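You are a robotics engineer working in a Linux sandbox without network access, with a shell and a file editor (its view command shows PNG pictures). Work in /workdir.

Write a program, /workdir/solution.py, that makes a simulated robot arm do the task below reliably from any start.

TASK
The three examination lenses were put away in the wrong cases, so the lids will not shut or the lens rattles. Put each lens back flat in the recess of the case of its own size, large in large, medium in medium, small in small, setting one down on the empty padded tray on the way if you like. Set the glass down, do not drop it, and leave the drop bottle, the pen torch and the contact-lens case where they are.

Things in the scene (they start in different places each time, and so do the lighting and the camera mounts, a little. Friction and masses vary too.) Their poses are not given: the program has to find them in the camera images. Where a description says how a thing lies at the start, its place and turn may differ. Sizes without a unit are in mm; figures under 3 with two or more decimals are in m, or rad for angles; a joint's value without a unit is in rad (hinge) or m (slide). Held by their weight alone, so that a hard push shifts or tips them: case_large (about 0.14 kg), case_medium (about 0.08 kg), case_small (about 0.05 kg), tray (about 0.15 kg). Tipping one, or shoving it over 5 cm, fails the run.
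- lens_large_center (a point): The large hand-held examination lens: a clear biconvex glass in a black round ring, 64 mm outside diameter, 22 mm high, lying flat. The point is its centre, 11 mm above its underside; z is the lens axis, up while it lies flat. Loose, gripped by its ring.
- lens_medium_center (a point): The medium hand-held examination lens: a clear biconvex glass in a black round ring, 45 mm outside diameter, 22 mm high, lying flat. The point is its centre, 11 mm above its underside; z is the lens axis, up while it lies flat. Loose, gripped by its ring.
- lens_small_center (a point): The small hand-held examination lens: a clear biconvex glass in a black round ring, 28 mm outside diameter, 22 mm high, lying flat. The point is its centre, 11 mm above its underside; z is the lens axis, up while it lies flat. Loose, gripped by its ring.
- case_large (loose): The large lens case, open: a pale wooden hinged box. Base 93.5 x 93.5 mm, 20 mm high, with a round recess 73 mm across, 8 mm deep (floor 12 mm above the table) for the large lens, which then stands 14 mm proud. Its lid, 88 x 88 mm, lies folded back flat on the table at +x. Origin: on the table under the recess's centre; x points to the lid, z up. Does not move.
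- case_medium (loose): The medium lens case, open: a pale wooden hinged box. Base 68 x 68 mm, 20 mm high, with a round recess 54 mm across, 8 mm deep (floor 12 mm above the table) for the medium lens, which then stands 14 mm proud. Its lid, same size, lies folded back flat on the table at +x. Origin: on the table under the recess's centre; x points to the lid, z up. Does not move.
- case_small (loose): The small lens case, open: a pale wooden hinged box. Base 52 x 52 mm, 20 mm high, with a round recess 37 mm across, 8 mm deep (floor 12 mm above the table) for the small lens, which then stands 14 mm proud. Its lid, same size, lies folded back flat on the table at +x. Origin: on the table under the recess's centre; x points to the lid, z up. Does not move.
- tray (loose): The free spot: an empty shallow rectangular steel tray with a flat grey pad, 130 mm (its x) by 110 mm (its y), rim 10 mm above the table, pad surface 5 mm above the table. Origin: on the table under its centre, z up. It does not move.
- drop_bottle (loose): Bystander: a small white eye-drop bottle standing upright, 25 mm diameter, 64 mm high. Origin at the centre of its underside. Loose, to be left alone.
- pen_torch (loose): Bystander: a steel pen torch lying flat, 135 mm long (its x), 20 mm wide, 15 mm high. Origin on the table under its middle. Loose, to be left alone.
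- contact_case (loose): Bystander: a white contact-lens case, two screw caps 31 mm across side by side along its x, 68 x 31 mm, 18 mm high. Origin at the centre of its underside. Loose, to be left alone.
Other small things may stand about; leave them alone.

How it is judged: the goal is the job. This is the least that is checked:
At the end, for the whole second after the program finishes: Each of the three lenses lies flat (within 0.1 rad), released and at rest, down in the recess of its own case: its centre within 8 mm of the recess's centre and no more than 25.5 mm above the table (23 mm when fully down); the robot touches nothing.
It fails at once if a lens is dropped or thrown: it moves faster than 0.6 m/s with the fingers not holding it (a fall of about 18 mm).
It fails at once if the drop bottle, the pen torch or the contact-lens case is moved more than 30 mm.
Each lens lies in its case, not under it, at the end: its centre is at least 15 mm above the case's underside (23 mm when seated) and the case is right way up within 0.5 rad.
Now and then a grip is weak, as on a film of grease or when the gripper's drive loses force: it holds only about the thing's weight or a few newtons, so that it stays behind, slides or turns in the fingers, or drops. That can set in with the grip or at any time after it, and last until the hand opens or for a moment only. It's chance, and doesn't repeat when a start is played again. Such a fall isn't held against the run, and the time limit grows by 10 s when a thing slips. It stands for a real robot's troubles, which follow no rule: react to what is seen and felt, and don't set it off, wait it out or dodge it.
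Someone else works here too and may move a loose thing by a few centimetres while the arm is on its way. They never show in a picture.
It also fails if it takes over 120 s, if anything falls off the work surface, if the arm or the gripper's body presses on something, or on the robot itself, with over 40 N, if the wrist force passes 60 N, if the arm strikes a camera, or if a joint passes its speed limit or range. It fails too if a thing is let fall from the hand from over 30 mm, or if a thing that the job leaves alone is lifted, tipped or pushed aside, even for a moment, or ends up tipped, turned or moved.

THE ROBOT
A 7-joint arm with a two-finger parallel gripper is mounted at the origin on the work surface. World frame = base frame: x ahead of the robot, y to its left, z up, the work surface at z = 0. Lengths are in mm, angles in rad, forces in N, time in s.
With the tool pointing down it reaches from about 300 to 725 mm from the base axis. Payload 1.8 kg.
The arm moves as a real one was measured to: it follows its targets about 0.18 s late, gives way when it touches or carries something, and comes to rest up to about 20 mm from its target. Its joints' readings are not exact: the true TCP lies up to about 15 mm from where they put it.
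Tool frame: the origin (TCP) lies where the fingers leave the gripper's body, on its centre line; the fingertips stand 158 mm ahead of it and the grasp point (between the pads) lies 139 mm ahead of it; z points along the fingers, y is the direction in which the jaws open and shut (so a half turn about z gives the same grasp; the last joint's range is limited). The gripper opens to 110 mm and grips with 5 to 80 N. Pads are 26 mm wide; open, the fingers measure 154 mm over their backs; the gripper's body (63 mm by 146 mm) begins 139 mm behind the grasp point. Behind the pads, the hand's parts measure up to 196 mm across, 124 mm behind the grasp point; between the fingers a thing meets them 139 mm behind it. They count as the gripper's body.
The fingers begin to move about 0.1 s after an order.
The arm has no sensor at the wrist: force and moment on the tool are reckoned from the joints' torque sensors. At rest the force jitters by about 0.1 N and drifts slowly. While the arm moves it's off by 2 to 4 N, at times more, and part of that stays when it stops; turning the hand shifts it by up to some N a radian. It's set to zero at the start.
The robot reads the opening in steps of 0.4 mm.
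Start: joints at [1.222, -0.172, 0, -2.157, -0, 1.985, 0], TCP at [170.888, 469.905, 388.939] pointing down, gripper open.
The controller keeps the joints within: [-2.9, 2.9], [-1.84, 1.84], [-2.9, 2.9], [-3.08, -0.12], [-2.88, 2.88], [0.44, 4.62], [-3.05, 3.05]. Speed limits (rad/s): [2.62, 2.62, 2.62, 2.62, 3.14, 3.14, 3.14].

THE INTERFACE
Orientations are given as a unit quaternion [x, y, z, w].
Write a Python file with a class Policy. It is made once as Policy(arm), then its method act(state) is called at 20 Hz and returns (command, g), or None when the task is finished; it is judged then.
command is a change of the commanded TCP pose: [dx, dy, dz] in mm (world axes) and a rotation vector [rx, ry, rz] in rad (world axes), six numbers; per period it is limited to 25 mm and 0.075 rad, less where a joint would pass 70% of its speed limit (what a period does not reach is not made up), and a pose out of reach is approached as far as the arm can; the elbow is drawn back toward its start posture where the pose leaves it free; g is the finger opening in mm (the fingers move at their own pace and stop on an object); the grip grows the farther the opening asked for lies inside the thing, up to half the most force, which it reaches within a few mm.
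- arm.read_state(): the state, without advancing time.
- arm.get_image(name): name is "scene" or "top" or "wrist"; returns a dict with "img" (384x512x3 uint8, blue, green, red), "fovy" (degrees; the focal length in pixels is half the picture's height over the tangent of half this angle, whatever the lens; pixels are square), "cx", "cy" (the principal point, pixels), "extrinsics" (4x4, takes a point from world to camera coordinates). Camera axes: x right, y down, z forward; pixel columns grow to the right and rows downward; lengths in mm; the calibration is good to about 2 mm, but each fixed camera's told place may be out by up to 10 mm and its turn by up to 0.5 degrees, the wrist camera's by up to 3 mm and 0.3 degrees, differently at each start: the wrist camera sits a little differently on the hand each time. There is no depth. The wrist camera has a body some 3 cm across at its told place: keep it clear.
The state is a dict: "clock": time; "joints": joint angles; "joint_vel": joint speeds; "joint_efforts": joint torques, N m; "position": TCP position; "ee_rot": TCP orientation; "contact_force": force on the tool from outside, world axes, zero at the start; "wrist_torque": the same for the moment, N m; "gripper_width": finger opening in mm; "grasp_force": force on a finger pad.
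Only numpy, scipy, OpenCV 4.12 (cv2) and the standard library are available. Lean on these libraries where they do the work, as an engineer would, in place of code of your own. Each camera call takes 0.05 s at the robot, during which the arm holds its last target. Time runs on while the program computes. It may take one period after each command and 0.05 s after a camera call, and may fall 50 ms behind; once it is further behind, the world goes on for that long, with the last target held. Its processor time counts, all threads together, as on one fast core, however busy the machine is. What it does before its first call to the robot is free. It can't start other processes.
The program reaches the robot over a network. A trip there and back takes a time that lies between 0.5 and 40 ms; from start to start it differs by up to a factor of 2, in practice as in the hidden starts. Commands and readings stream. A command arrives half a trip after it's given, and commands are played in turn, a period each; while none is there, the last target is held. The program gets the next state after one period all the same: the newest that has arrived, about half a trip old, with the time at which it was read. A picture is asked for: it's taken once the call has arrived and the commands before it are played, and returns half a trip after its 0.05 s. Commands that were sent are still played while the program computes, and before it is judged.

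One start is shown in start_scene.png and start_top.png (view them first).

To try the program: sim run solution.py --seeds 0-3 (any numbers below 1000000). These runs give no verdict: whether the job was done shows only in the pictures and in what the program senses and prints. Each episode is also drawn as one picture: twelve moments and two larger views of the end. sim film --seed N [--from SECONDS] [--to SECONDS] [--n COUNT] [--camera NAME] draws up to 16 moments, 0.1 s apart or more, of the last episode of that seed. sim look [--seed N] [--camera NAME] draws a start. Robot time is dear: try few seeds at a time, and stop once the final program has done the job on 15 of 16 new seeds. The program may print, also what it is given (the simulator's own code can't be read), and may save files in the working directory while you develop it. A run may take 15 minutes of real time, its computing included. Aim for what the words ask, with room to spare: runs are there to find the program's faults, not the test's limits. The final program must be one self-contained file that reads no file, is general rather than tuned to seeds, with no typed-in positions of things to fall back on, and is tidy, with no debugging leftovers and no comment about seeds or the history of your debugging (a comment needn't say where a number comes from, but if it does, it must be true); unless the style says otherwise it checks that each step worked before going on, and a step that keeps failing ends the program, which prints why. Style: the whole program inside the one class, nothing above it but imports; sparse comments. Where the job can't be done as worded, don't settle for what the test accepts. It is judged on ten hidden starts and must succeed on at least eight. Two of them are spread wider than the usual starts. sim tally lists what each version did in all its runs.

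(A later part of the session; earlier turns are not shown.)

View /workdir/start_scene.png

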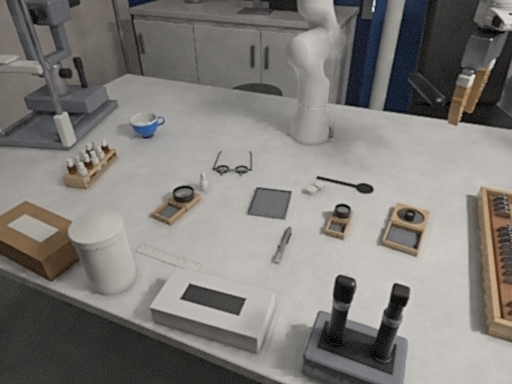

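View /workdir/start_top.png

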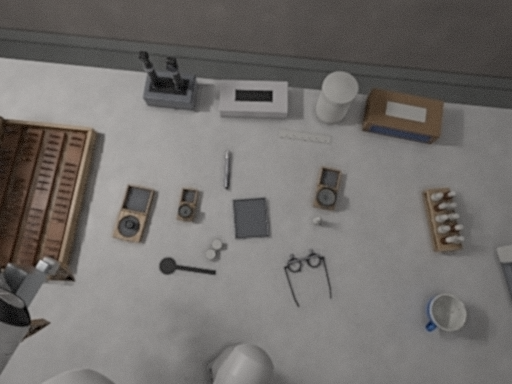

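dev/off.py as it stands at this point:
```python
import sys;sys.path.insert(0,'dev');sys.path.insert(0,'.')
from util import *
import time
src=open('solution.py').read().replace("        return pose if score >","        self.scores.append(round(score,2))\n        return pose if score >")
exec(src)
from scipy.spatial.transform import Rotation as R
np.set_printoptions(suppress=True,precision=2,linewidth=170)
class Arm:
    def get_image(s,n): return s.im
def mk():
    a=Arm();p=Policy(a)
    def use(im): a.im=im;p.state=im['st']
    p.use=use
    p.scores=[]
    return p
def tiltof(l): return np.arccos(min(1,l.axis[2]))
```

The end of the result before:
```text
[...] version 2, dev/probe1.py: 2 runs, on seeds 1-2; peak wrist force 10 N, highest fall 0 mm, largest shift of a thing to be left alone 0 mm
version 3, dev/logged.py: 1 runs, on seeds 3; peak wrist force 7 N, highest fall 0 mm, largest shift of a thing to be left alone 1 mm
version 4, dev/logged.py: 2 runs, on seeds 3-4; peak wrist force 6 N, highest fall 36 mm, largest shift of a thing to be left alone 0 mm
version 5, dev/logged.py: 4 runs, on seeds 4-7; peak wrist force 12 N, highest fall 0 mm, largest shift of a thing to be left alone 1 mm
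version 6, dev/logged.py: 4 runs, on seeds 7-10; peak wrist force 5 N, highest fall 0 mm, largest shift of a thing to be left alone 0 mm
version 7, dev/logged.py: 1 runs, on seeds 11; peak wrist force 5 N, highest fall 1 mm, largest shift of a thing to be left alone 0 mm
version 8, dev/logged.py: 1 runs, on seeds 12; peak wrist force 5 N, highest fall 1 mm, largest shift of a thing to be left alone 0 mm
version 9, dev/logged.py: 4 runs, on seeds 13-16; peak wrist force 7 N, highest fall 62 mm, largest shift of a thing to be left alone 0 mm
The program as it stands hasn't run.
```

```bash
cd /workdir && cat > dev/t9.py <<'E'
from off import *
L,I,N=load([f for f in runs() if '769562' in f][0])
print('\n'.join(n for n in N if 'match' not in n))
mont([I[k]['img'] for k in (16,17,18,19,20,22)],3)
E
python3 dev/t9.py
```

View /workdir/m.png

```text
0.00 #1 CAL [ 0.49  0.51 -1.32]
3.69 #3 case 2 True [510.4  216.83   3.34  -0.22]
3.69 #3 LENS 1 [509.5  217.    23.34] [-0.  0.  1.] True 0.93 0.86 from home [-87.3  332.2   23.34]
5.88 #4 case 0 True [616.76  32.71   5.11   0.18]
5.88 #4 LENS 2 [611.93  35.76  17.11] [-0.  0.  1.] True 0.9 1.0 from home [ 101.53 -181.07   13.77]
7.96 #5 case 1 True [ 601.78 -136.01    4.25    0.1 ]
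7.96 #5 LENS 0 [ 602.03 -135.94   24.25] [0. 0. 1.] True 0.94 0.84 from home [ -14.73 -168.65   19.15]
9.44 #6 case 1 True [ 601.49 -136.19    3.63    0.1 ]
9.44 #6 LENS 0 [ 601.74 -136.04   23.63] [-0.  0.  1.] True 0.94 0.84 from home [ -15.01 -168.75   18.52]
10.57 #7 case 1 True [ 601.43 -135.5     2.74    0.1 ]
10.57 #7 LENS 0 [ 601.44 -135.5    22.74] [0. 0. 1.] True 0.95 0.86 from home [ -15.32 -168.21   17.63]
12.73 #7 LOWER held False touch False err [0.15 0.05 1.59]
13.13 #7 fingers 47.0 60.48 40.0
15.73 #8 HELD 0 [ 0.71  0.03 11.1 ] [-0. -0. -1.] free [ 0.43  0.16 11.34] [ 0.01 -0.01 -1.  ] 0.94
15.73 #8 tray True [ 495.1  -343.2     4.25   -0.  ]
17.66 #8 fingers 82.0 82.03 0.0
18.91 #9 tray True [ 495.1  -343.2     4.25   -0.  ]
18.91 #9 LENS 0 [ 490.75 -339.07    9.25] [-0.  0.  1.] True 0.87 0.8 from home [-126.01 -371.77    4.15]
22.31 #10 case 2 True [510.61 216.55   2.72  -0.22]
22.31 #10 LENS 1 [509.43 216.81  22.72] [-0.  0.  1.] True 0.94 0.88 from home [-92.   352.31  19.98]
23.49 #11 case 2 True [509.61 217.08   1.92  -0.22]
23.49 #11 LENS 1 [508.79 217.3   21.92] [-0.  0.  1.] True 0.95 0.86 from home [-92.64 352.8   19.18]
25.62 #11 LOWER held False touch False err [ 0.44 -0.07  1.25]
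26.02 #11 fingers 28.0 41.58 40.0
29.37 #12 HELD 1 [-0.67 -0.09 10.78] [-0.  0. -1.] free [-0.57 -0.14 10.85] [-0.01  0.01 -1.  ] 0.87
29.37 #12 case 1 True [ 601.49 -136.08    3.53    0.1 ]
30.54 #13 HELD 1 [-0.78 -0.07 10.96] [-0.  0. -1.] free [-0.86 -0.07 11.22] [-0.  0. -1.] 0.87
30.54 #13 case 1 True [ 601.44 -135.3     2.49    0.11]
33.88 #13 LOWER held True touch True err [ 0.7  -0.13 -0.02]
34.38 #13 fingers 63.0 63.13 0.0
35.98 #14 case 1 True [ 601.4  -136.3     3.96    0.1 ]
35.98 #14 LENS 1 [ 602.92 -137.27   15.96] [-0.  0.  1.] True 0.77 0.97 from home [ 1.51 -0.97 12.  ]
37.78 #15 case 0 True [616.8   32.51   4.04   0.18]
37.78 #15 LENS 2 [611.82  35.35  16.04] [-0.  0.  1.] True 0.9 1.0 from home [ 102.21 -181.73   14.13]
38.93 #16 case 0 True [616.53  33.11   3.81   0.18]
38.93 #16 LENS 2 [611.46  36.09  15.81] [-0.  0.  1.] True 0.92 0.97 from home [ 101.85 -180.99   13.9 ]
41.08 #16 LOWER held False touch False err [ 0.17 -0.76  1.27]
41.48 #16 fingers 11.0 24.19 39.99
43.77 #16 fingers 46.0 46.12 0.0
44.27 #17 case 0 True [616.18  32.58   0.15   0.17]
44.27 #17 case 2 True [509.09 217.87  -0.51  -0.21]
45.92 #18 case 0 True [617.19  30.95   0.45   0.17]
45.92 #18 case 2 True [507.52 216.59  -5.29  -0.19]
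48.31 #19 case 2 True [510.01 215.33   5.12  -0.19]
54.58 #21 case 0 True [613.84  36.74 -12.54   0.18]
54.58 #21 case 1 True [ 601.86 -137.06    2.53    0.1 ]
57.28 #22 case 0 True [617.84  31.27   2.63   0.17]
60.84 #23 tray True [ 495.1  -343.2     4.25   -0.  ]
```

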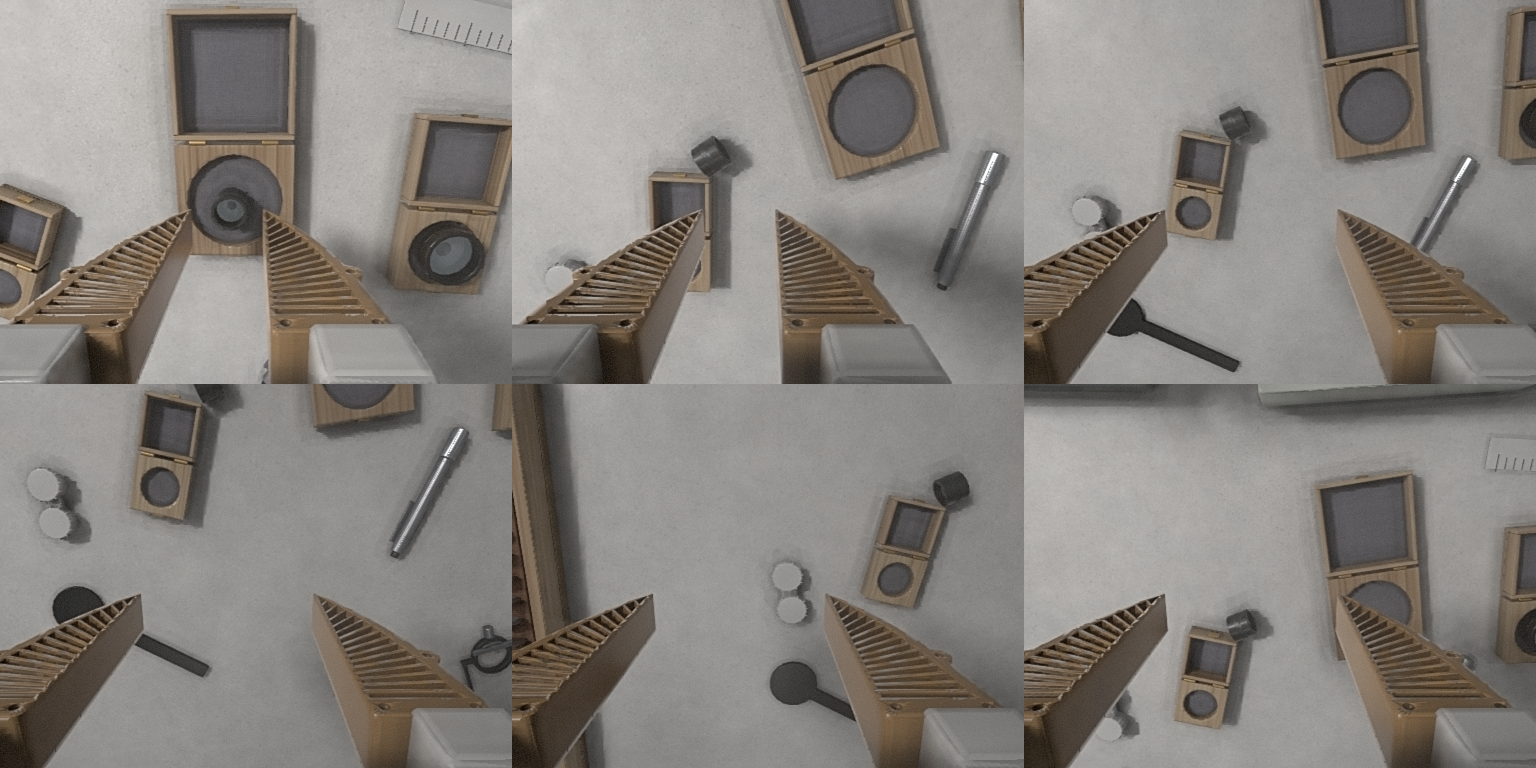

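```bash
cd /workdir && cat > dev/t9.py <<'E'
from off import *
L,I,N=load([f for f in runs() if '769562' in f][0])
p=mk();p.use(I[0]);p.calibrate_wrist();p.use(I[2]);p.survey_from_top();O=[]
for k,j in ((3,2),(4,0),(5,1)): p.use(I[k]);v=p.look();p.measure_case(v,j)
p.tray[2]=4
for k in (17,18,20,22):
    p.use(I[k]);v=p.look();near=np.array([610,170.,0])
    T=sorted(p.fallen_trials(v,2,near,40),key=lambda t:-t[0])[:4]
    for s,b,ax in T:
        b2=p.rest_on_surface(v,2,b,ax,ax)
        l=p.fit_lens(v,2,b2,ax,(10,10,1e-3,.3,1e-5));print(k,round(s,2),b,b2,ax,round(l.score,2),round(l.agreement,2),l.glass_shows)
        if s==T[0][0]:
            B=cv2.resize(cv2.convertScaleAbs(I[k]['img'],alpha=1.5),None,fx=6,fy=6,interpolation=cv2.INTER_CUBIC)
            U=p.project(v.camera,p.transform(p.lens_outline(2,l.base,l.axis,v.eye)[0],p.lean_to(l.axis),l.base)[:,:3])*6+2.5
            for u in U: cv2.circle(B,tuple(u.round().astype(int)),1,(0,0,255),-1)
            m=np.maximum(U.mean(0).astype(int),190);O.append(B[m[1]-190:m[1]+190,m[0]-190:m[0]+190])
            c=(U.mean(0)/6).astype(int);print(v.green[c[1]-6:c[1]+7:3,c[0]-6:c[0]+7:3])
mont(O,4)
E
python3 dev/t9.py
```

View /workdir/m.png

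```text
17 0.57 [614.73 178.17  12.05] [614.78 178.09  12.47] [-0.52 -0.38  0.76] 0.21 0.3 True
[[0.43 0.43 0.44 0.44 0.52]
 [0.47 0.46 0.45 0.56 0.63]
 [0.52 0.66 0.66 0.69 0.59]
 [0.69 0.74 0.68 0.69 0.46]
 [0.69 0.52 0.5  0.46 0.43]]
17 0.51 [591.91 170.    12.05] [591.97 169.92  12.48] [0.64 0.   0.76] 0.28 0.5 True
17 0.46 [608.77 170.    10.13] [608.52 170.34   8.22] [-0.34  0.    0.94] 0.24 0.5 True
17 0.46 [616.09 170.    12.05] [616.13 169.94  12.4 ] [-0.64  0.    0.76] 0.35 0.31 True
18 0.42 [600.15 178.63  20.46] [599.94 178.91  17.44] [ 0.26 -0.97  0.  ] 0.37 0.95 False
[[0.47 0.47 0.49 0.53 0.52]
 [0.7  0.65 0.59 0.53 0.49]
 [0.58 0.53 0.55 0.46 0.44]
 [0.45 0.43 0.43 0.43 0.42]
 [0.46 0.44 0.42 0.41 0.38]]
18 0.41 [616.09 168.    12.05] [616.11 167.96  12.4 ] [-0.64  0.    0.76] 0.23 0.42 True
18 0.41 [593.91 168.    12.05] [593.94 167.95  12.48] [0.64 0.   0.76] 0.11 0.34 True
18 0.4 [614.73 176.17  12.05] [614.76 176.12  12.47] [-0.52 -0.38  0.76] 0.12 0.44 True
20 0.53 [610.5  163.47  20.46] [610.45 162.01  17.4 ] [-0.5   0.87  0.  ] 0.61 0.94 False
[[0.37 0.36 0.4  0.38 0.37]
 [0.4  0.39 0.37 0.41 0.39]
 [0.42 0.4  0.38 0.41 0.38]
 [0.42 0.35 0.38 0.38 0.37]
 [0.47 0.37 0.37 0.34 0.33]]
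20 0.52 [607.85 160.37  20.46] [607.8  158.91  17.42] [-0.26  0.97  0.  ] 0.61 0.92 False
20 0.43 [593.47 165.5   20.46] [593.46 164.03  17.46] [0.87 0.5  0.  ] 0.41 0.55 False
20 0.39 [594.37 168.15  20.46] [594.38 166.68  17.46] [0.97 0.26 0.  ] 0.35 0.59 False
22 0.49 [611.89 174.27  10.13] [611.12 174.49   8.24] [-0.17 -0.3   0.94] 0.22 0.23 True
[[0.47 0.43 0.43 0.45 0.42]
 [0.43 0.42 0.45 0.44 0.46]
 [0.47 0.51 0.51 0.6  0.72]
 [0.71 0.83 0.7  0.64 0.54]
 [0.67 0.54 0.52 0.46 0.43]]
22 0.49 [611.77 167.    10.13] [610.98 167.21   8.22] [-0.34  0.    0.94] 0.24 0.44 True
22 0.46 [594.91 169.    12.05] [595.09 168.95  12.48] [0.64 0.   0.76] 0.31 0.48 True
22 0.45 [602.11 172.27  10.13] [601.33 172.47   8.26] [ 0.17 -0.3   0.94] 0.35 0.52 True
```

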